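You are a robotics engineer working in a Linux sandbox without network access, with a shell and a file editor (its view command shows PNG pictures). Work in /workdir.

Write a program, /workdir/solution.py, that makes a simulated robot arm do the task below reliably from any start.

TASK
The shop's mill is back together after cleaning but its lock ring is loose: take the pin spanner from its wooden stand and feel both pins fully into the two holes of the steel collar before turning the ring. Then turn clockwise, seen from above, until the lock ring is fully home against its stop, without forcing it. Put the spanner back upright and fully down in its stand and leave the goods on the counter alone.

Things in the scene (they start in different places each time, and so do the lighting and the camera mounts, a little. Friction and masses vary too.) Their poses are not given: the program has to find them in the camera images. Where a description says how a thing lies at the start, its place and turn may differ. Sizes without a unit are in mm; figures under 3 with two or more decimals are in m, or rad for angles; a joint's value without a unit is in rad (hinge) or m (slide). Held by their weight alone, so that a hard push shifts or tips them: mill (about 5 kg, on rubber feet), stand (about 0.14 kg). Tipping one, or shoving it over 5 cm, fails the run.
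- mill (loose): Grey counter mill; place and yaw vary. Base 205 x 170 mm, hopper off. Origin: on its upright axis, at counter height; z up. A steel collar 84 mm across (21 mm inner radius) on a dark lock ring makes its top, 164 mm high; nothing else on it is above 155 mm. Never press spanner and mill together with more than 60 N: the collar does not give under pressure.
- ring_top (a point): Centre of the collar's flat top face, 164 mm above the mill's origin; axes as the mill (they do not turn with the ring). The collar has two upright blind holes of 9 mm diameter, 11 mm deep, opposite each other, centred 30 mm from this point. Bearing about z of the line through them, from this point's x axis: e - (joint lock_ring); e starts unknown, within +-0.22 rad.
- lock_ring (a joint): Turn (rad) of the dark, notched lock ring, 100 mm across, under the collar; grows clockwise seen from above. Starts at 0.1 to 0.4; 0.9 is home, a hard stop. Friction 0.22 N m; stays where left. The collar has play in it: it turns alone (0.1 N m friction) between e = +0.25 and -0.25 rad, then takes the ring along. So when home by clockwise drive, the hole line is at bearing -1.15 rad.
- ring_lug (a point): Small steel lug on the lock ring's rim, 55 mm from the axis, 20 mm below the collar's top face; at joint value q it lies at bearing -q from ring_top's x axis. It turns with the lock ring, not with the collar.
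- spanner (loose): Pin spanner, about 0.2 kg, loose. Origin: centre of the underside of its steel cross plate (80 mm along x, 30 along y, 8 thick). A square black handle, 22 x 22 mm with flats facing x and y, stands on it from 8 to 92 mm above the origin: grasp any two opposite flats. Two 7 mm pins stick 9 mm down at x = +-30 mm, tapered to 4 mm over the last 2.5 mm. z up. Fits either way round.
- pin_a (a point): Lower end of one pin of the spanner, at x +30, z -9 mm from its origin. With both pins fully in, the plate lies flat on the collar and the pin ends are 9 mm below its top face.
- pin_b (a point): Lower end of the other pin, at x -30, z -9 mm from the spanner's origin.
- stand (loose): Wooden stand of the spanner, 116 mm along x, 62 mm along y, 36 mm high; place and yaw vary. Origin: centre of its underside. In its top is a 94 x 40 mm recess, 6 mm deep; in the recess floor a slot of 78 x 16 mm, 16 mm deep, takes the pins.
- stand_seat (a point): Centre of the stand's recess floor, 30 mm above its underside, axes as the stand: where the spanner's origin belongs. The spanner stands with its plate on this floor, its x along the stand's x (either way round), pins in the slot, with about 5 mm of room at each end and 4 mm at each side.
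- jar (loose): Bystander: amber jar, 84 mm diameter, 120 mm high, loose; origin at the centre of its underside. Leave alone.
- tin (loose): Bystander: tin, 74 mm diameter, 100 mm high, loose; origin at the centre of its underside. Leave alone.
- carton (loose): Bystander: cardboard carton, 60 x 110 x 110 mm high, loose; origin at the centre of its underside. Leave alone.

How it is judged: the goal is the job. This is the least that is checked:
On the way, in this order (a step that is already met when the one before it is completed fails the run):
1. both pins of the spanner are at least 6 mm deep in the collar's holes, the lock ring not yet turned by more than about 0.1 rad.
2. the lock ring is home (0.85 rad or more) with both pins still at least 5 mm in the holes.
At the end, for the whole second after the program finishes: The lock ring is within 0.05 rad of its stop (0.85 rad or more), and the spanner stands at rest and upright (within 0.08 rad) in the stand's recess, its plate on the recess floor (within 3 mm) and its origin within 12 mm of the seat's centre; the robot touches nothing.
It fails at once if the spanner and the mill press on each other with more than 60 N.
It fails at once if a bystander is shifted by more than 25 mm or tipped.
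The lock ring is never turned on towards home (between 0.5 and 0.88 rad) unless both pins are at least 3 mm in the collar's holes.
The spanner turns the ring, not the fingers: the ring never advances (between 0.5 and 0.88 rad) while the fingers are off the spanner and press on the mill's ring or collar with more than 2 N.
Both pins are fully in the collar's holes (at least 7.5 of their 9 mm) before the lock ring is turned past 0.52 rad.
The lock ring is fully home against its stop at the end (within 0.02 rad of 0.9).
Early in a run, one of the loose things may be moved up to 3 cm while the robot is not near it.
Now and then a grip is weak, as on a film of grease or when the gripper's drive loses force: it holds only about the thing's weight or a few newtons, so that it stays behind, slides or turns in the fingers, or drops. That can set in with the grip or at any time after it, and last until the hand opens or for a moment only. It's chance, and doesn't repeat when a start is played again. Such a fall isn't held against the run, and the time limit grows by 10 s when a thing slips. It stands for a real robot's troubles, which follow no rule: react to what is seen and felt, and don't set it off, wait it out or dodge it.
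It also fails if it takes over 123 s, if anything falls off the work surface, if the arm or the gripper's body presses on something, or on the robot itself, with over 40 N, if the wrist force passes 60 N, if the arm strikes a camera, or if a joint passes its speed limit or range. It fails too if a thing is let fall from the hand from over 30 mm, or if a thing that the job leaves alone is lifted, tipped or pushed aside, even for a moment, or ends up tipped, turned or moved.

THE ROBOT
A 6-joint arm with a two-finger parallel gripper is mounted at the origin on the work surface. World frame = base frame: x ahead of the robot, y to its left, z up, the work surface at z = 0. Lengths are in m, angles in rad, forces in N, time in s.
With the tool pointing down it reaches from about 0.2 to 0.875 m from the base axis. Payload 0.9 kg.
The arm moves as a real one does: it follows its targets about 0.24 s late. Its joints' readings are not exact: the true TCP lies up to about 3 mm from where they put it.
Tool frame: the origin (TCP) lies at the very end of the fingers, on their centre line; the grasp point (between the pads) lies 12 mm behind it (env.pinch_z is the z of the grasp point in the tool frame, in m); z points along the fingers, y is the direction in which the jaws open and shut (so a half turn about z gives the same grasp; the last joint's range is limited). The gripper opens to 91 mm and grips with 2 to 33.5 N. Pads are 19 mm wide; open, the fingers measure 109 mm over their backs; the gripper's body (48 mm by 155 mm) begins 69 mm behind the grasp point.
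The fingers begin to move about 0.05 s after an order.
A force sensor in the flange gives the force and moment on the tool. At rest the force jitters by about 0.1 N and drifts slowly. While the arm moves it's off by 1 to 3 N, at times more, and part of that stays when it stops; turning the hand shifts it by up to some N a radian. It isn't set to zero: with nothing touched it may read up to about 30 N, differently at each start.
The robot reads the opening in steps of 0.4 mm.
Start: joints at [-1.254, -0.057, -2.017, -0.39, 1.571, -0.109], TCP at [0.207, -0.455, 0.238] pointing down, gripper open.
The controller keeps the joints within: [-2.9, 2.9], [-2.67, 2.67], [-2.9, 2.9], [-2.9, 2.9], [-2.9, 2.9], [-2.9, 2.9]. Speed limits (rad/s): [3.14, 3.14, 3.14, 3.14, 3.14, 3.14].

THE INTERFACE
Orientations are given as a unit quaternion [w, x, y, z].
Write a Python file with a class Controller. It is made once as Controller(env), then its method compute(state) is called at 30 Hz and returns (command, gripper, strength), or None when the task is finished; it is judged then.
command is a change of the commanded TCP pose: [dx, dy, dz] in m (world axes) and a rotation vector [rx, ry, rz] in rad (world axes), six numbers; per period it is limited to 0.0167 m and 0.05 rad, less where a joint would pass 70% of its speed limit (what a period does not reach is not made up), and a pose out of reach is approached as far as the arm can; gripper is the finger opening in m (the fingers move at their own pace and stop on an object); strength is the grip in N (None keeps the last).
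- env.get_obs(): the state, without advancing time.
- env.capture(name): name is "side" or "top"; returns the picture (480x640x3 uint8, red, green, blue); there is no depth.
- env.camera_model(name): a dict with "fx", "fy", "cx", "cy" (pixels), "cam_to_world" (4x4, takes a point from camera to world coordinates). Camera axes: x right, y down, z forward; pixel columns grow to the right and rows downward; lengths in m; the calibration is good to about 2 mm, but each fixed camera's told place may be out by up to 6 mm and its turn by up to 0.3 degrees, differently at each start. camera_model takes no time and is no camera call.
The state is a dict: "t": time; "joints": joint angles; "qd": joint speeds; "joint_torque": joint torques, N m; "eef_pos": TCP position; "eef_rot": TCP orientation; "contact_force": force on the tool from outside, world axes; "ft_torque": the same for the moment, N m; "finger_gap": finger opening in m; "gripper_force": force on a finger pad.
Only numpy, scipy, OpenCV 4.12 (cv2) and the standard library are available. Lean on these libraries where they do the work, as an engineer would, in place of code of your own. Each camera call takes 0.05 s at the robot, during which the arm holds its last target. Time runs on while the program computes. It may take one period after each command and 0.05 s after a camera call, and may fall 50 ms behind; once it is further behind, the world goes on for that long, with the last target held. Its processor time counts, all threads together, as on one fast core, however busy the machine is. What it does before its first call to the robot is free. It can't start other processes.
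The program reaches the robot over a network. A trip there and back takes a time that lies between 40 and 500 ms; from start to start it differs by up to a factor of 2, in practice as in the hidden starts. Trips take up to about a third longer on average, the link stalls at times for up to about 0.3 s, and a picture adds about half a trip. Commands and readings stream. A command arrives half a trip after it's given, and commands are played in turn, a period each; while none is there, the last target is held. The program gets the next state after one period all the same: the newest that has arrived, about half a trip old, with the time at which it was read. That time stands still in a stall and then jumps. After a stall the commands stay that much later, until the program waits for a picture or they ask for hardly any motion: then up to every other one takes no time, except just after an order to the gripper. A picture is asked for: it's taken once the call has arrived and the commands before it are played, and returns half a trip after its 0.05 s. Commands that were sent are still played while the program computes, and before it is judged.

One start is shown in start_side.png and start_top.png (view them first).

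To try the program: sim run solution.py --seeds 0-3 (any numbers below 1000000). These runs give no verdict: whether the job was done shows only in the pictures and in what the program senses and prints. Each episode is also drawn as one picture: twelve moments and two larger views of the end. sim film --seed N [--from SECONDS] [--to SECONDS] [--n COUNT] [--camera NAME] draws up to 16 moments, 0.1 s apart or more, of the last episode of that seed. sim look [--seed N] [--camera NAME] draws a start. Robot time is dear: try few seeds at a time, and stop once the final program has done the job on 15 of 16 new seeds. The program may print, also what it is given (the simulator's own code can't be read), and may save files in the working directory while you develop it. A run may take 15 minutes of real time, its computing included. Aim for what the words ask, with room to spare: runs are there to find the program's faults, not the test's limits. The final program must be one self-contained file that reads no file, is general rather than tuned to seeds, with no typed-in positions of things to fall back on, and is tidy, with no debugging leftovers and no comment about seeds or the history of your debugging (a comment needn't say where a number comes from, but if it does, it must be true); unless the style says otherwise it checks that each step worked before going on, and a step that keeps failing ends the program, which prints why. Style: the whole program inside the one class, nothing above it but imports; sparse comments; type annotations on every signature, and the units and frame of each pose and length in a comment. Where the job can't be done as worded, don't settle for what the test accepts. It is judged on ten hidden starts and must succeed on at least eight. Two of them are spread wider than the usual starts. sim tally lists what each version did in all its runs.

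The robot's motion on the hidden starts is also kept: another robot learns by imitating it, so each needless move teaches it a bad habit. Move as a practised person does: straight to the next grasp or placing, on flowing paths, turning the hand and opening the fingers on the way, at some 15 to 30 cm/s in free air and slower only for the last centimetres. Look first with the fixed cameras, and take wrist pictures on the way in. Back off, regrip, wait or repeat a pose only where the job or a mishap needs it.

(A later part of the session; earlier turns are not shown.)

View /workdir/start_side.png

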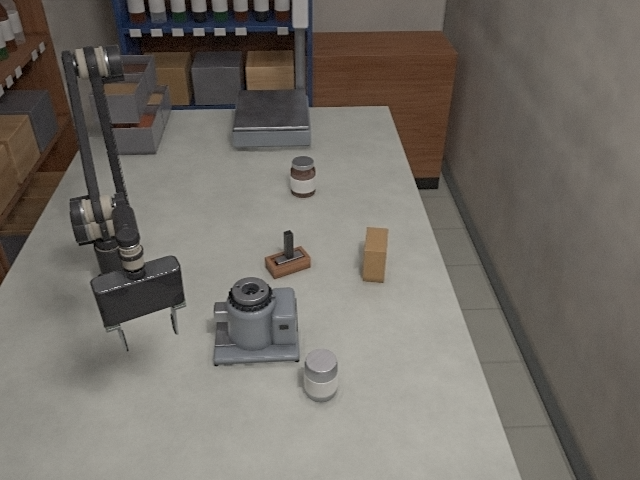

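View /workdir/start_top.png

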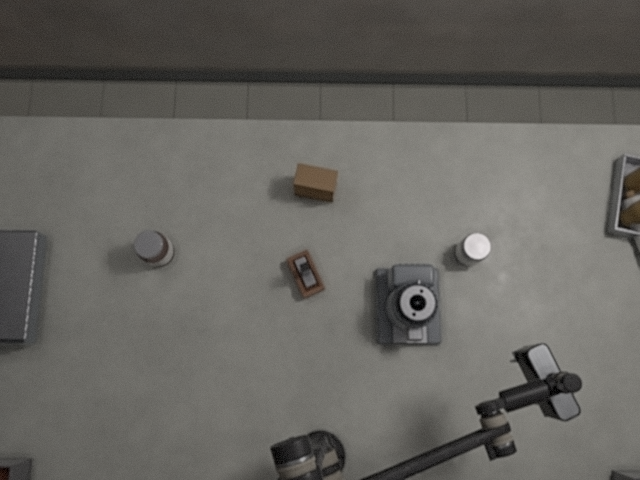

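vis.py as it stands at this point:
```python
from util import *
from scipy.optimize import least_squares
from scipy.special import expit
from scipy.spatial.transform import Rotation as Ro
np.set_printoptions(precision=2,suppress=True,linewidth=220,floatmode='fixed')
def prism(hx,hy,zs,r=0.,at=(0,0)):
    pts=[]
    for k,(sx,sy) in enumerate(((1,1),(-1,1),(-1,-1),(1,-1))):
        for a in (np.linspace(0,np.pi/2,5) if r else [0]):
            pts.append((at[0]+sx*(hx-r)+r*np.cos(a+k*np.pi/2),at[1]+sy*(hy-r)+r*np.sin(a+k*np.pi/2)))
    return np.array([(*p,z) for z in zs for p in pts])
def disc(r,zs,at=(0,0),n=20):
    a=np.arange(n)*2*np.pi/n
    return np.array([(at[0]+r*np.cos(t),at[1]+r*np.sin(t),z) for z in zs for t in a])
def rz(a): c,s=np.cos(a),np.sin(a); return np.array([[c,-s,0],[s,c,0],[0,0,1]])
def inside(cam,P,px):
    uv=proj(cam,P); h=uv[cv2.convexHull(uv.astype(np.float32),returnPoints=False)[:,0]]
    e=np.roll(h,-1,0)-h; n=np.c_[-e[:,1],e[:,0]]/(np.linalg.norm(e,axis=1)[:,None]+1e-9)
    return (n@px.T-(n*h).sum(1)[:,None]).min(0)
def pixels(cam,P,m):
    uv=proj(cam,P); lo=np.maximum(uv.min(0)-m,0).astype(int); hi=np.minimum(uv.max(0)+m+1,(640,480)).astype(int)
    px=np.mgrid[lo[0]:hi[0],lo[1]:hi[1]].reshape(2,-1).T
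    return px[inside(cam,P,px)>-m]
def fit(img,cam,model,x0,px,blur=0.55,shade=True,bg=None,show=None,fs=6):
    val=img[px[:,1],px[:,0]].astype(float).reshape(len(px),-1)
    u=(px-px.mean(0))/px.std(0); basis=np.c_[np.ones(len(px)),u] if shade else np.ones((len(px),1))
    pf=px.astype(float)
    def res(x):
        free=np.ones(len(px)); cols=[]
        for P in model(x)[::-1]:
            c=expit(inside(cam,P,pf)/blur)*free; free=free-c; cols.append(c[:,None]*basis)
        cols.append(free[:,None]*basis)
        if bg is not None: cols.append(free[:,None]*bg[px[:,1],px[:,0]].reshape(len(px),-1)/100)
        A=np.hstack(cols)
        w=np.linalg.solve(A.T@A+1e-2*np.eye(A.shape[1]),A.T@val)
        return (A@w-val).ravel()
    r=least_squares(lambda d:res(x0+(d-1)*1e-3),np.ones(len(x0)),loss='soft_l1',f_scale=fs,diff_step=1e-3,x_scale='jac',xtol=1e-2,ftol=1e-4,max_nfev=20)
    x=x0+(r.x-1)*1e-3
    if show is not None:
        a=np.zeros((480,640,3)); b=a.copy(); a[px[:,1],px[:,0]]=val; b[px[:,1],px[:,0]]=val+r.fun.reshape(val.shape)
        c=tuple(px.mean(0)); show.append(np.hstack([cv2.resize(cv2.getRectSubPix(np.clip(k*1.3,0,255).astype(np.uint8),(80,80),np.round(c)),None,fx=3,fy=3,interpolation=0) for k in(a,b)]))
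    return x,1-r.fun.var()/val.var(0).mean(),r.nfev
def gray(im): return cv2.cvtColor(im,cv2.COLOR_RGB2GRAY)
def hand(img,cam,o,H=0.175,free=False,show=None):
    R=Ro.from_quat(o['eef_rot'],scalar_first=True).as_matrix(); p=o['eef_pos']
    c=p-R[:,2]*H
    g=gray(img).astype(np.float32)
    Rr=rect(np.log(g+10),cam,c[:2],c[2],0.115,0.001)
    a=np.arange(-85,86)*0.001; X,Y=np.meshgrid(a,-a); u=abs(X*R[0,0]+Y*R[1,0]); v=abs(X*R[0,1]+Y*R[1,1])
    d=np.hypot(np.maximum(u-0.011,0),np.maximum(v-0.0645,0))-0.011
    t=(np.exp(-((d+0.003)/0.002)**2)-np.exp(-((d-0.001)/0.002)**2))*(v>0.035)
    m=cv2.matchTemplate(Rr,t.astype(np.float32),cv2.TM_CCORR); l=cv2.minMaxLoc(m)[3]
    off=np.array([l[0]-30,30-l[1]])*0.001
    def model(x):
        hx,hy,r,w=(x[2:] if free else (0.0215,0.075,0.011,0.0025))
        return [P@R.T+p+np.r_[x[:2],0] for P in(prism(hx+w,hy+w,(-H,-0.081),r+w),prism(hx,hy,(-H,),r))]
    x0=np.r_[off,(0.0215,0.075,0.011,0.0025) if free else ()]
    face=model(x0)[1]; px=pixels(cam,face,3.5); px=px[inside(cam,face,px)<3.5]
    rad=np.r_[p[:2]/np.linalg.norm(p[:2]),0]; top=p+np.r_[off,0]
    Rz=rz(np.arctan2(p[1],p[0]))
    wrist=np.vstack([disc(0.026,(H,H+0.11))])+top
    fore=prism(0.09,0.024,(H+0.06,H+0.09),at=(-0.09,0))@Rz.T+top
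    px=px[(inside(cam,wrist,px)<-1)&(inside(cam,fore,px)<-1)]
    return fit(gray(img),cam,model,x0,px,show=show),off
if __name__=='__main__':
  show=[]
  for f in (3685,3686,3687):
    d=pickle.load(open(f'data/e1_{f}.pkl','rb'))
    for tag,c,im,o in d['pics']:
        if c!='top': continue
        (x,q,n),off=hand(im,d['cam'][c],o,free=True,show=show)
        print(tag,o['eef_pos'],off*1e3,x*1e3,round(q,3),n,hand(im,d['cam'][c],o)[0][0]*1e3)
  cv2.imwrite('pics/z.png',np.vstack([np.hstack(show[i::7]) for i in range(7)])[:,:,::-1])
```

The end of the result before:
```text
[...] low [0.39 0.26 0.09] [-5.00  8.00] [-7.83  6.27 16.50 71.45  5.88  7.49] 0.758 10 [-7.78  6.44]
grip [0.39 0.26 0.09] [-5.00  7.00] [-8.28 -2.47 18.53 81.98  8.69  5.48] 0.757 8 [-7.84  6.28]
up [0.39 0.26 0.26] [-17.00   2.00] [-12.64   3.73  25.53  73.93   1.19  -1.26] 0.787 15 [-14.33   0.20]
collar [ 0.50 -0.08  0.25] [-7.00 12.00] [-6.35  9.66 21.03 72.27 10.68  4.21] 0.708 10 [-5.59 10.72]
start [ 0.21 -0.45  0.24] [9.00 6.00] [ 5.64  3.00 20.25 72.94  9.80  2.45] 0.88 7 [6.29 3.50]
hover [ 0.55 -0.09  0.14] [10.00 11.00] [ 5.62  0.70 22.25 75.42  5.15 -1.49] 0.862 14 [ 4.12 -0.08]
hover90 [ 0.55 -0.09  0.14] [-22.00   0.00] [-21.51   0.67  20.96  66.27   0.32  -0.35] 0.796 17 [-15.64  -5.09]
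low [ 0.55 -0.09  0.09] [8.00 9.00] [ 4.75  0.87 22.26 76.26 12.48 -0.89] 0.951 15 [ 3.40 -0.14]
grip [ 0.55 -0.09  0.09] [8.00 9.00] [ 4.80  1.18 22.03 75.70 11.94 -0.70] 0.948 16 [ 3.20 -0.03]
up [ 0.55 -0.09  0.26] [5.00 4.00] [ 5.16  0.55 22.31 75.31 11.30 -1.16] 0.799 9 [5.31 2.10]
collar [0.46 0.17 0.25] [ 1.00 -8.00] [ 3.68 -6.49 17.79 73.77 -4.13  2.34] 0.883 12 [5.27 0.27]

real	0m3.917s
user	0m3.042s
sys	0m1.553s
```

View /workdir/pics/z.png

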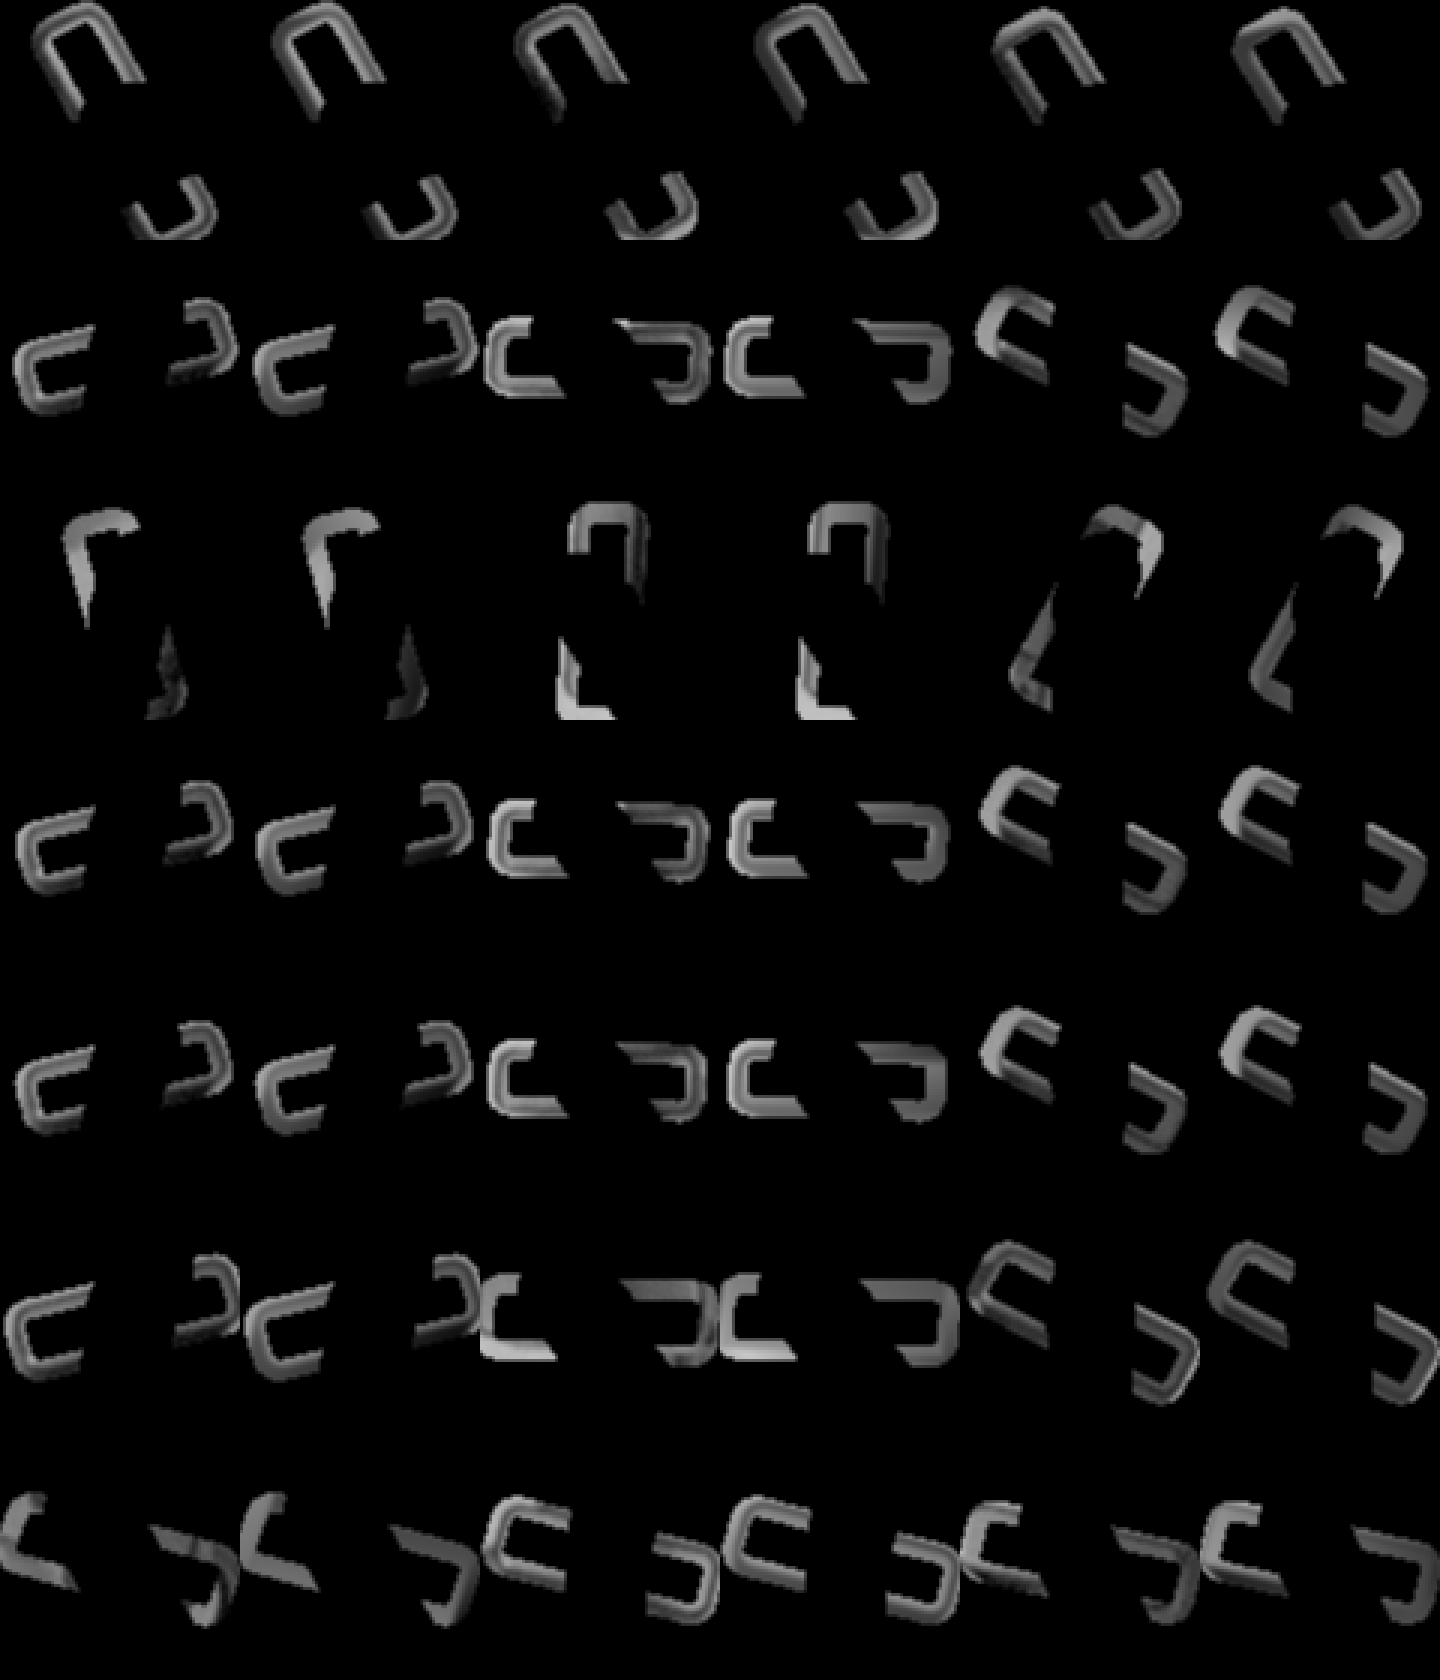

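```bash
cd /workdir; python3 - <<'E'
s=open('vis.py').read()
a=s.index('def fit('); b=s.index('def gray')
s=s[:a]+'''def fit(img,cam,model,x0,px,blur=0.55,tile=8,lam=0.3,show=None,fs=5):
    key=(px//tile)@(1,1000); px=px[np.argsort(key,kind='stable')]
    _,first,idx=np.unique(np.sort(key),return_index=True,return_inverse=True)
    val=img[px[:,1],px[:,0]].astype(float).reshape(len(px),-1)
    pf=px.astype(float)
    def res(x):
        free=np.ones(len(px)); cols=[]
        for P in model(x)[::-1]:
            c=expit(inside(cam,P,pf)/blur)*free; free=free-c; cols.append(c)
        A=np.stack(cols+[free],1); I=np.eye(A.shape[1])
        r=val-A@np.linalg.solve(A.T@A+1e-3*I,A.T@val)
        w=np.linalg.solve(np.add.reduceat(A[:,:,None]*A[:,None],first)+lam*I,np.add.reduceat(A[:,:,None]*r[:,None],first))
        return np.r_[(np.einsum('pl,plc->pc',A,w[idx])-r).ravel(),np.sqrt(lam)*w.ravel()*0.5]
    r=least_squares(lambda d:res(x0+(d-100)*1e-3),np.full(len(x0),100.),loss='soft_l1',f_scale=fs,diff_step=2e-4,xtol=1e-4,ftol=1e-4,max_nfev=20)
    x=x0+(r.x-100)*1e-3; f=r.fun[:val.size].reshape(val.shape)
    if show is not None:
        a=np.zeros((480,640,3)); b=a.copy(); a[px[:,1],px[:,0]]=val; b[px[:,1],px[:,0]]=val+f
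        c=tuple(px.mean(0)); show.append(np.hstack([cv2.resize(cv2.getRectSubPix(np.clip(k*1.3,0,255).astype(np.uint8),(80,80),np.round(c)),None,fx=3,fy=3,interpolation=0) for k in(a,b)]))
    return x,1-f.var()/val.var(0).mean(),r.nfev
'''+s[b:]
a=s.index("    g=gray(img).astype"); b=s.index("    off=np.array([l[0]")
s=s[:a]+'''    g=np.log(cv2.GaussianBlur(gray(img).astype(np.float32),(0,0),0.6)+10)
    g=np.minimum(cv2.morphologyEx(g,cv2.MORPH_BLACKHAT,np.ones((5,5),np.uint8)),0.25)
    Rr=rect(g,cam,c[:2],c[2],0.115,0.001)
    a=np.arange(-85,86)*0.001; X,Y=np.meshgrid(a,-a); u=abs(X*R[0,0]+Y*R[1,0]); v=abs(X*R[0,1]+Y*R[1,1])
    d=np.hypot(np.maximum(u-0.011,0),np.maximum(v-0.0635,0))-0.011
    t=(np.exp(-(d/0.002)**2)-np.exp(-((d+0.005)/0.002)**2))*(v>0.035)
    m=cv2.matchTemplate(Rr,t.astype(np.float32),cv2.TM_CCORR); l=cv2.minMaxLoc(m)[3]
'''+s[b:]
s=s.replace('(0.0215,0.075,0.011,0.0025)','(0.0205,0.0732,0.0105,0.003)')
open('vis.py','w').write(s)
E
export OMP_NUM_THREADS=1 OPENBLAS_NUM_THREADS=1; time python3 vis.py
```

```text
start [ 0.21 -0.45  0.24] [3.00 6.00] [ 2.47  5.35 20.95 73.15 10.74  3.13] 0.962 5 [2.54 5.25]
hover [ 0.57 -0.15  0.14] [-1.00  2.00] [ 1.17  1.96 20.81 74.34 12.41  2.15] 0.945 6 [1.05 1.80]
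hover90 [ 0.57 -0.15  0.14] [1.00 3.00] [ 1.96  1.56 20.07 72.17  9.56  3.72] 0.938 6 [1.61 1.45]
low [ 0.57 -0.15  0.09] [-1.00  2.00] [ 1.27  1.95 20.68 74.16 11.63  2.06] 0.946 6 [1.08 1.71]
grip [ 0.57 -0.15  0.09] [-1.00  2.00] [ 1.30  2.19 20.76 74.54 12.00  1.91] 0.943 7 [1.13 1.75]
up [ 0.57 -0.15  0.26] [-1.00  2.00] [ 1.36  1.50 20.65 73.40 10.52  2.39] 0.943 5 [1.20 1.58]
collar [0.50 0.26 0.25] [ 3.00 -1.00] [ 3.77 -0.63 20.14 72.66  9.49  3.48] 0.925 5 [ 3.79 -0.78]
start [ 0.21 -0.45  0.24] [-4.00 16.00] [-4.74 15.22 21.63 72.85 10.82  2.50] 0.929 7 [-4.50 14.96]
hover [0.39 0.26 0.14] [-6.00  7.00] [-6.56  7.66 19.21 72.71  8.29  3.44] 0.868 7 [-6.14  7.57]
hover90 [0.39 0.26 0.14] [-8.00  6.00] [-6.12  8.39 19.97 73.41 10.22  2.00] 0.956 6 [-6.39  7.68]
low [0.39 0.26 0.09] [-6.00  7.00] [-6.22  8.27 19.68 72.48  9.95  3.61] 0.906 11 [-6.10  8.04]
grip [0.39 0.26 0.09] [-5.00  7.00] [-6.33  8.35 19.75 72.33  9.45  3.55] 0.905 10 [-6.24  8.00]
up [0.39 0.26 0.26] [-6.00  6.00] [-6.11  4.35 19.76 75.25  9.63  3.88] 0.901 8 [-5.76  6.93]
collar [ 0.50 -0.08  0.25] [-8.00 10.00] [-6.84  9.98 20.55 72.62 10.11  3.46] 0.912 7 [-6.72 10.03]
start [ 0.21 -0.45  0.24] [6.00 5.00] [ 5.80  3.44 20.31 72.93  9.98  2.96] 0.917 4 [5.90 3.59]
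hover [ 0.55 -0.09  0.14] [5.00 3.00] [ 5.13  1.70 20.48 73.04  9.78  3.32] 0.924 5 [5.25 1.58]
hover90 [ 0.55 -0.09  0.14] [4.00 2.00] [ 5.92  1.35 19.34 72.86  8.06  2.75] 0.952 7 [5.12 0.73]
low [ 0.55 -0.09  0.09] [4.00 3.00] [ 5.28  1.29 20.60 73.53  9.88  2.41] 0.952 6 [5.13 1.37]
grip [ 0.55 -0.09  0.09] [4.00 3.00] [ 5.02  1.49 20.33 73.23 10.25  2.97] 0.948 5 [4.93 1.54]
up [ 0.55 -0.09  0.26] [5.00 3.00] [ 4.64  1.49 20.47 72.45  8.58  3.66] 0.882 8 [5.03 1.38]
collar [0.46 0.17 0.25] [5.00 0.00] [ 5.96  2.48 21.41 72.95 12.13  1.54] 0.935 8 [5.40 1.44]

real	0m2.049s
user	0m1.823s
sys	0m0.277s
```

```bash
cd /workdir; cat > vis2.py <<'E'
from vis import *
from scipy.ndimage import map_coordinates
def place(L,x,y,a,z=0): R=rz(a); return [P@R.T+(x,y,z) for P in L]
COL=[disc(.05,(.138,.152)),disc(.042,(.152,.164)),disc(.042,(.164,)),disc(.021,(.164,)),disc(.0045,(.164,),(.03,0),8),disc(.0045,(.164,),(-.03,0),8)]
STA=[prism(.058,.031,(0,.036)),prism(.058,.031,(.036,)),prism(.047,.02,(.036,))]
SPA=[prism(.04,.015,(0,.008)),prism(.04,.015,(.008,)),prism(.011,.011,(.008,.092)),prism(.011,.011,(.092,))]
def collar(img,cam,c,show=None):
    a=np.arange(0,np.pi,0.03); P=np.c_[np.cos(a),np.sin(a),0*a]*0.03; g=gray(img).astype(np.float32)
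    f=lambda Q: map_coordinates(g,proj(cam,Q+np.r_[c,.164]).T[::-1],order=1)
    th=a[np.argmin(f(P)+f(-P))]; th=(th+2.0)%np.pi-2.0
    m=lambda x: place(COL,x[0],x[1],x[2]/0.03); x0=np.r_[c,th*0.03]
    return fit(g,cam,m,x0,pixels(cam,m(x0)[2],2.5),show=show,tile=12)
def collar_side(img,cam,c,th,show=None):
    m=lambda x: place(COL,x[0],x[1],th); x0=c
    return fit(cv2.GaussianBlur(gray(img),(0,0),0.6),cam,m,x0,pixels(cam,m(x0)[1],2.5),show=show,tile=12,blur=0.45)
def stand(img,cam,p,th,show=None,free=True,blur=0.55):
    def m(x):
        a=x[2]/0.05; d=rz(a)@np.r_[x[3:5] if free else (0,0),0]
        return place(STA,x[0],x[1],a)+place(SPA,x[0]+d[0],x[1]+d[1],a,0.03)
    x0=np.r_[p,th*0.05,(0,0) if free else ()]
    px=np.unique(np.vstack([pixels(cam,m(x0)[0],3),pixels(cam,m(x0)[5],3)]),axis=0)
    return fit(img,cam,m,x0,px,show=show,tile=12,blur=blur)
def coarse(img,cam,m,x0,ref):
    pass
def millyaw(img,cam,c,th):
    g=cv2.GaussianBlur(np.log(gray(img).astype(np.float32)+10),(0,0),0.7)
    ys=th+np.arange(-0.3,0.85,0.005); sc=[]
    s=np.linspace(0,1,40)[:,None]
    E=[((-.08,.085),(.10,.085),(0,1)),((-.08,-.085),(.10,-.085),(0,-1)),((-.09,-.075),(-.09,.075),(-1,0))]
    off=np.arange(-.008,.0081,.001); best=[]
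    for y in ys:
        t=0;b=[]
        for a,b_,n in E:
            P=np.array(a)+s*(np.array(b_)-a); Q=P[None]+off[:,None,None]*np.array(n)
            Q=np.concatenate([Q,np.full(Q.shape[:2]+(1,),0.015)],-1)@rz(y).T+np.r_[c,0]
            v=map_coordinates(g,np.moveaxis(proj(cam,Q),-1,0)[::-1],order=1)
            d=np.clip(v[3:]-v[:-3],-.15,.15).mean(1); t+=d.max(); b.append(d.argmax()-6.5)
        sc.append(t); best.append(b)
    i=np.argmax(sc); return ys[i],sc[i],best[i]
if __name__=='__main__':
  from scipy.optimize import brute
  show=[]
  for i in range(14):
    d=load(i); T,S=d['cam']['top'],d['cam']['side']
    c,_=find_collar(d['top'][0],T); _,p,th=find_stand(d['top'][0],T)
    for k in (0,1):
        sh=show if k==0 else None
        x,q,n=collar(d['top'][k],T,c,sh); my=millyaw(d['top'][k],T,x[:2],x[2]/.03)
        y,q2,n2=stand(d['top'][k],T,p,th,sh)
        sim=cv2.GaussianBlur(d['side'][k],(0,0),0.6)
        R=rect(sim,S,y[:2],0.036,0.1,0.001).astype(np.float32); kk=(R[...,0]-R[...,2])/(R.sum(-1)+20)
        # coarse side offset from the wood's colour
        kk=(sim[...,0].astype(np.float32)-sim[...,2])/(sim.astype(np.float32).sum(-1)+20)
        L=place(STA,y[0],y[1],y[2]/.05); px=pixels(S,L[0],4); t=(inside(S,L[0],px)>0)&(inside(S,L[2],px)<0); t=t-t.mean()
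        G=[(a,b) for a in range(-8,9) for b in range(-8,9)]; g=G[np.argmax([kk[px[:,1]+b,px[:,0]+a]@t for a,b in G])]
        J=np.stack([proj(S,np.r_[y[:2]+e,0.03])-proj(S,np.r_[y[:2],0.03]) for e in np.eye(2)*1e-3],1)*1e3
        z,q3,n3=stand(sim,S,y[:2]+np.linalg.solve(J,g),y[2]/.05,sh,blur=0.45)
        w,q4,n4=collar_side(d['side'][k],S,x[:2]+z[:2]-y[:2],x[2]/.03,sh)
        print(i,'col',x[:2]*1e3,'%.3f %.2f'%(x[2]/.03,q),'yaw %.3f %.2f'%my[:2],np.array(my[2]),'st',y[:2]*1e3,'%.3f %.2f'%(y[2]/.05,q2),y[3:]*1e3,'side',(z-y)[:2]*1e3,'%.3f %.2f'%(z[2]/.05,q3),z[3:]*1e3,'cs',(w-x[:2])*1e3,'%.2f'%q4)
  cv2.imwrite('pics/z.png',np.vstack([np.hstack(show[i*4:i*4+4]) for i in range(8)])[:,:,::-1])
E
export OMP_NUM_THREADS=1 OPENBLAS_NUM_THREADS=1; time python3 vis2.py
```

View /workdir/pics/z.png

```text
0 col [496.52 -78.71] 0.152 0.95 yaw 0.407 0.39 [1.50 0.50 5.50] st [395.02 255.74] -0.118 0.94 [-5.02  1.72] side [  6.79 -20.39] -0.095 0.93 [-4.01  3.76] cs [  6.47 -19.27] 0.93
0 col [496.45 -78.76] 0.157 0.95 yaw 0.412 0.40 [1.50 1.50 5.50] st [394.93 255.77] -0.119 0.94 [-4.66  1.45] side [  6.82 -20.40] -0.097 0.93 [-3.92  3.52] cs [  6.51 -19.25] 0.94
1 col [503.20 264.26] -0.635 0.92 yaw -0.440 0.28 [0.50 6.50 6.50] st [ 572.15 -148.66] 0.289 0.92 [2.29 1.79] side [-6.37 -1.33] 0.279 0.95 [2.57 1.72] cs [-8.70  0.47] 0.91
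1 col [503.10 264.26] -0.642 0.92 yaw -0.437 0.28 [0.50 6.50 6.50] st [ 572.24 -148.85] 0.284 0.92 [2.04 2.08] side [-6.49 -1.14] 0.280 0.95 [2.71 1.78] cs [-8.68  0.35] 0.91
2 col [456.70 176.76] -0.630 0.93 yaw -0.365 0.32 [2.50 5.50 6.50] st [549.40 -84.65] -0.545 0.92 [0.49 0.73] side [-2.47  4.89] -0.533 0.93 [1.11 0.36] cs [-3.49  3.54] 0.97
2 col [456.63 176.74] -0.633 0.93 yaw -0.353 0.32 [2.50 4.50 5.50] st [549.41 -84.68] -0.544 0.92 [0.39 0.80] side [-2.52  4.95] -0.534 0.93 [1.17 0.33] cs [-3.44  3.54] 0.97
3 col [ 410.48 -136.00] -0.303 0.91 yaw 0.077 0.24 [1.50 1.50 6.50] st [560.69  91.62] -0.414 0.89 [-3.21  0.10] side [ 2.62 -7.81] -0.377 0.93 [-1.73  0.41] cs [ 3.10 -4.02] 0.96
3 col [ 410.55 -135.93] -0.305 0.91 yaw 0.085 0.24 [0.50 2.50 6.50] st [560.88  91.60] -0.414 0.89 [-3.41  0.06] side [ 2.43 -7.82] -0.378 0.93 [-1.76  0.39] cs [ 3.02 -4.10] 0.95
4 col [518.79 226.00] -0.938 0.94 yaw -0.388 0.30 [1.50 4.50 5.50] st [ 511.65 -249.03] -0.405 0.92 [-0.64  1.10] side [ 2.79 -1.61] -0.376 0.95 [0.76 0.00] cs [-0.50  1.29] 0.91
4 col [518.78 225.93] -0.942 0.94 yaw -0.387 0.30 [1.50 4.50 5.50] st [ 511.66 -249.10] -0.405 0.93 [-0.41  1.16] side [ 2.72 -1.42] -0.375 0.95 [ 0.91 -0.14] cs [-0.61  1.47] 0.91
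5 col [ 380.83 -233.67] -0.769 0.91 yaw -0.204 0.39 [-0.50  0.50  5.50] st [394.74 205.90] -0.552 0.90 [3.01 1.70] side [-2.41  5.13] -0.546 0.89 [3.28 2.66] cs [-0.07  1.82] 0.98
5 col [ 380.87 -233.68] -0.771 0.91 yaw -0.196 0.39 [-0.50  1.50  5.50] st [394.83 205.82] -0.550 0.90 [2.87 1.74] side [-2.53  5.56] -0.551 0.89 [3.40 2.48] cs [-0.13  1.82] 0.98
6 col [479.77 180.60] -0.658 0.95 yaw -0.113 0.33 [-0.50  1.50  6.50] st [ 485.53 -198.51] -0.200 0.94 [-4.76 -1.73] side [4.78 6.52] -0.207 0.96 [-2.69 -4.30] cs [6.89 5.48] 0.94
6 col [479.76 180.62] -0.658 0.95 yaw -0.113 0.33 [-0.50  1.50  6.50] st [ 485.48 -198.57] -0.204 0.94 [-4.61 -1.84] side [4.78 6.61] -0.207 0.96 [-2.58 -4.31] cs [6.78 5.28] 0.95
7 col [418.86 -69.41] -0.483 0.95 yaw -0.233 0.33 [0.50 3.50 6.50] st [544.90 139.28] 0.377 0.89 [-0.24 -1.56] side [-5.42  2.15] 0.389 0.94 [-0.68 -3.19] cs [-5.10  3.27] 0.94
7 col [418.85 -69.39] -0.481 0.94 yaw -0.231 0.33 [0.50 3.50 6.50] st [544.76 139.31] 0.376 0.89 [ 0.02 -1.66] side [-5.32  2.06] 0.388 0.94 [-0.49 -3.24] cs [-5.03  3.23] 0.94
8 col [445.37 206.71] -0.044 0.94 yaw 0.246 0.37 [2.50 0.50 6.50] st [ 433.08 -236.01] -0.174 0.90 [-2.07 -1.65] side [-1.11 -7.45] -0.165 0.95 [-0.92 -1.49] cs [-1.28 -9.94] 0.93
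8 col [445.37 206.67] -0.039 0.94 yaw 0.246 0.37 [2.50 0.50 6.50] st [ 433.13 -236.03] -0.170 0.91 [-2.32 -1.69] side [-1.12 -7.42] -0.165 0.95 [-0.95 -1.54] cs [-1.28 -9.84] 0.93
9 col [ 408.55 -243.31] -0.301 0.95 yaw 0.239 0.33 [5.50 1.50 6.50] st [522.43 241.12] 0.490 0.86 [-0.82  3.04] side [-15.70   2.59] 0.481 0.92 [1.59 3.41] cs [-12.16   1.35] 0.99
9 col [ 408.57 -243.28] -0.306 0.95 yaw 0.244 0.33 [5.50 1.50 6.50] st [522.41 241.21] 0.490 0.86 [-0.78  3.02] side [-15.69   2.31] 0.479 0.92 [1.58 3.48] cs [-12.20   1.34] 0.99
10 col [465.74 136.73] -0.784 0.91 yaw -0.309 0.31 [1.50 3.50 6.50] st [ 432.94 -292.01] 0.413 0.94 [2.33 1.23] side [-2.10  7.65] 0.406 0.96 [3.55 1.85] cs [-3.18 14.91] 0.90
10 col [465.72 136.76] -0.796 0.91 yaw -0.311 0.31 [0.50 3.50 6.50] st [ 433.20 -292.11] 0.416 0.94 [2.22 1.49] side [-2.40  7.79] 0.406 0.96 [3.57 1.78] cs [-3.23 14.94] 0.90
11 col [435.39  99.77] -0.444 0.94 yaw -0.424 0.36 [1.50 0.50 6.50] st [ 401.45 -254.31] -0.428 0.93 [ 0.29 -1.75] side [6.92 2.24] -0.439 0.96 [ 0.93 -1.32] cs [6.15 6.97] 0.94
11 col [435.34  99.89] -0.436 0.94 yaw -0.416 0.36 [1.50 1.50 6.50] st [ 401.46 -254.41] -0.428 0.93 [ 0.29 -1.66] side [6.89 2.34] -0.439 0.96 [ 0.96 -1.34] cs [6.15 6.82] 0.94
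12 col [ 584.82 -287.94] -0.435 0.96 yaw -0.295 0.18 [6.50 1.50 6.50] st [511.08 286.23] -0.479 0.91 [ 1.54 -1.71] side [-12.90  -1.28] -0.452 0.92 [ 3.09 -3.84] cs [-7.19  0.13] 0.96
12 col [ 584.83 -287.98] -0.434 0.96 yaw -0.289 0.18 [6.50 1.50 6.50] st [511.05 286.38] -0.479 0.90 [ 1.78 -1.86] side [-12.83  -1.39] -0.450 0.93 [ 3.12 -4.05] cs [-7.20  0.16] 0.96
13 col [ 472.97 -258.87] -0.587 0.96 yaw -0.212 0.26 [4.50 1.50 6.50] st [537.70 264.96] -0.623 0.88 [2.94 0.51] side [-12.21   1.38] -0.653 0.87 [ 2.98 -0.30] cs [-9.69  0.63] 0.99
13 col [ 472.98 -258.82] -0.584 0.96 yaw -0.209 0.26 [3.50 2.50 6.50] st [537.93 264.83] -0.622 0.88 [2.65 0.45] side [-12.36   1.46] -0.659 0.87 [ 2.80 -0.22] cs [-9.69  0.57] 0.99

real	0m16.647s
user	0m13.005s
sys	0m3.811s
```

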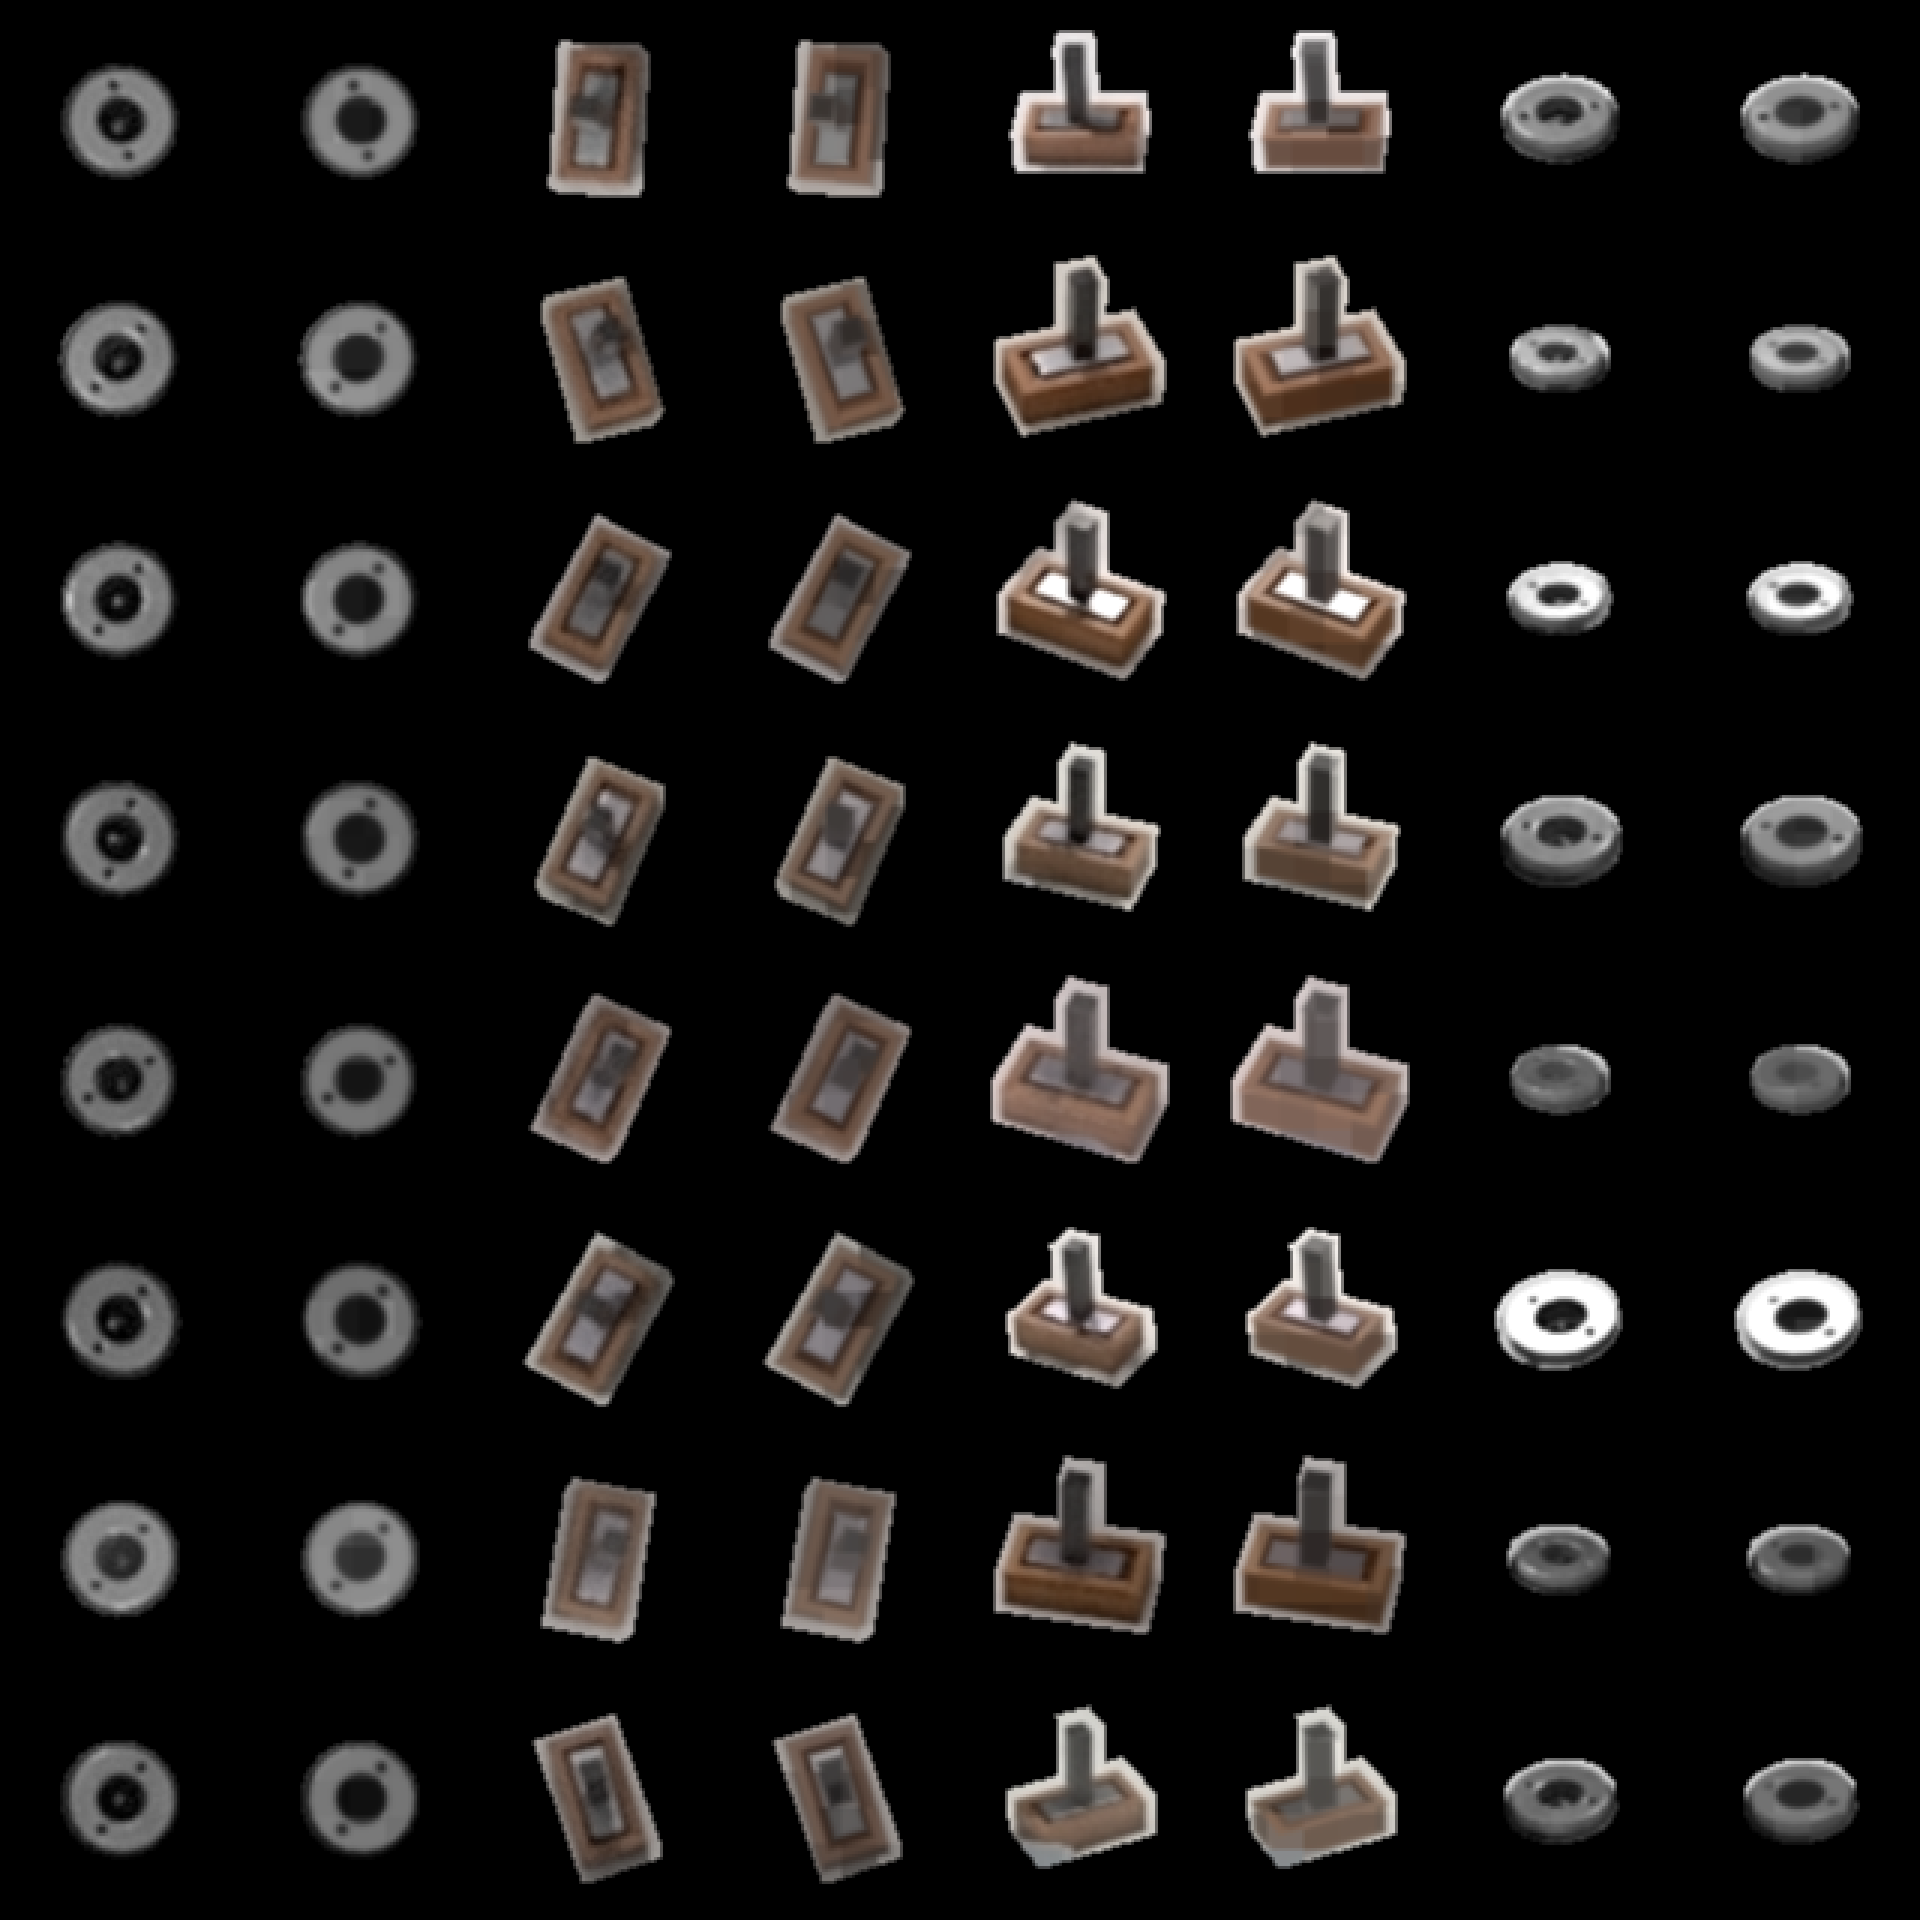

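```bash
cd /workdir; cat > exp2.py <<'E'
import sys; sys.path.insert(0,'/workdir')
import numpy as np, pickle, os, cv2
from vis2 import *
class Controller:
    def __init__(s, env):
        s.env=env; s.log=[]; s.pics=[]; s.g=s.run(); s.grip=0.091; s.n=0; s.tag=''
        s.cam={c:env.camera_model(c) for c in('top','side')}
    def compute(s,st):
        s.st=st
        if s.n==0:
            s.p=np.array([.2066,-.4553,.2384]); s.R=Ro.from_euler('xz',[np.pi,-1.145])
        s.n+=1
        s.log.append((dict(st),s.p.copy(),s.R.as_quat(),s.tag))
        try: c=next(s.g)
        except StopIteration:
            pickle.dump(dict(log=s.log,pics=s.pics,cam=s.cam),open('/workdir/data/e2_%d.pkl'%os.getpid(),'wb')); print(os.getpid()); return None
        return c,s.grip,33.5
    def step(s,q,yaw):
        R=Ro.from_euler('xz',[np.pi,yaw]); c=np.r_[q-s.p,(R*s.R.inv()).as_rotvec()]; s.p=q; s.R=R; s.yaw=yaw
        yield c
    def move(s,p,yaw,v=0.25):
        p0=s.p.copy(); y0=s.R.as_euler('xyz')[2]
        n=int(max(np.linalg.norm(p-p0)/v*1.5,abs(yaw-y0)/0.7,0.4)*30)
        for i in range(1,n+1):
            u=i/n; u=u*u*(3-2*u)
            yield from s.step(p0+(p-p0)*u,y0+(yaw-y0)*u)
    def wait(s,n):
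        for i in range(n): yield np.zeros(6)
    def shot(s,tag):
        for c in('side','top'):
            im=s.env.capture(c); o=s.env.get_obs(); s.pics.append((tag,c,im,o))
        return im,o
    def down(s,zmin,v,F):
        f0=s.st['contact_force'][2]
        while s.p[2]>zmin and s.st['contact_force'][2]-f0<F: yield from s.step(s.p-(0,0,v/30),s.yaw)
    def run(s):
        T=s.cam['top']; H=0.167
        im,o=s.shot('start')
        c,_=find_collar(im,T); _,p,th=find_stand(im,T)
        y,_,_=stand(im,T,p,th); th=y[2]/.05; p=y[:2]+(rz(th)@np.r_[y[3:],0])[:2]
        off=hand(im,T,o,H)[0][0]
        yield from s.move(np.r_[p-off,0.24],th)
        yield from s.move(np.r_[p-off,0.135],th); im,o=s.shot('hover')
        off=hand(im,T,o,H)[0][0]; g=p-off
        yield from s.move(np.r_[g,0.085],th); yield from s.wait(10)
        s.tag='grip'; s.grip=0; yield from s.wait(30); im,o=s.shot('grip')
        c,_=find_collar(im,T); x,_,_=collar(im,T,c); c=x[:2]; a=x[2]/.03; my=millyaw(im,T,c,a)[0]
        dz=o['eef_pos'][2]-0.03; z0=0.164+dz
        s.tag='carry'
        yield from s.move(np.r_[g,z0+0.044],th)
        yield from s.move(np.r_[c-off,z0+0.044],a); im,o=s.shot('collar')
        off2=hand(im,T,o,H)[0][0]; t=c-off2; print('off',off,off2,'z0',z0,'a',a,'home',my-1.15)
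        n=rz(a)[:2,1]
        s.tag='miss'
        yield from s.move(np.r_[t+n*0.007,z0+0.013],a); yield from s.wait(15)
        yield from s.down(z0+0.004,0.004,4); s.tag='hold'; yield from s.wait(45)
        s.tag='slide'; z=s.p[2]
        for i in range(70): yield from s.step(s.p-np.r_[n*0.0001,0],a)
        s.tag='hold2'; yield from s.wait(30); s.tag='in'
        yield from s.down(z0-0.003,0.005,8); yield from s.wait(30); s.shot('in')
        s.tag='turn'
        yield from s.move(np.r_[t,z0],a)
        t0=s.st['ft_torque'][2]
        while s.yaw>my-1.15-0.2 and s.st['ft_torque'][2]-t0<0.42: yield from s.step(s.p,s.yaw-(0.3 if s.yaw>my-1.15+0.05 else 0.06)/30)
        s.tag='stop'; yield from s.wait(30)
        s.tag='back'; yield from s.move(s.p,s.yaw+0.06); yield from s.wait(15)
        s.tag='up'; yield from s.move(s.p+(0,0,0.044),s.yaw,0.1)
        yield from s.move(np.r_[g,z0+0.044],th); s.shot('ret')
        yield from s.move(np.r_[g,0.11],th);s.shot('ret2'); s.tag='seat'
        yield from s.move(np.r_[g,0.085],th,0.05); yield from s.wait(20); s.grip=0.09; yield from s.wait(20)
E
sim run exp2.py --seeds 3-5
```

```text
seed 3: ran (42.56 s, 1.15 s of it while the program computed)
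  peaks (forces smoothed over 0.04 s; joint_speed as a share of its limit): {'wrist_N': 17.04, 'joint_speed': 0.2}
  printed:
    off [ 0.00 -0.00] [ 0.00 -0.00] z0 0.21920175438113293 a -0.30294654092188134 home -1.0679465409218807
    7047
seed 4: ran (40.24 s, 1.44 s of it while the program computed)
  peaks (forces smoothed over 0.04 s; joint_speed as a share of its limit): {'wrist_N': 10.19, 'joint_speed': 0.34}
  printed:
    off [-0.01 -0.00] [-0.00 -0.00] z0 0.21917370669645342 a -0.935971207836788 home -1.5409712078367872
    7044
seed 5: ran (45.97 s, 1.45 s of it while the program computed)
  peaks (forces smoothed over 0.04 s; joint_speed as a share of its limit): {'wrist_N': 20.8, 'joint_speed': 0.25}
  printed:
    off [-0.00 -0.00] [-0.00  0.00] z0 0.21921941192391334 a -0.763578796212494 home -1.348578796212493
    7045
seed 3 drawn, picture: /workdir/pics/film_20_3.png
seed 4 drawn, picture: /workdir/pics/film_20_4.png
seed 5 drawn, picture: /workdir/pics/film_20_5.png
3 run
```

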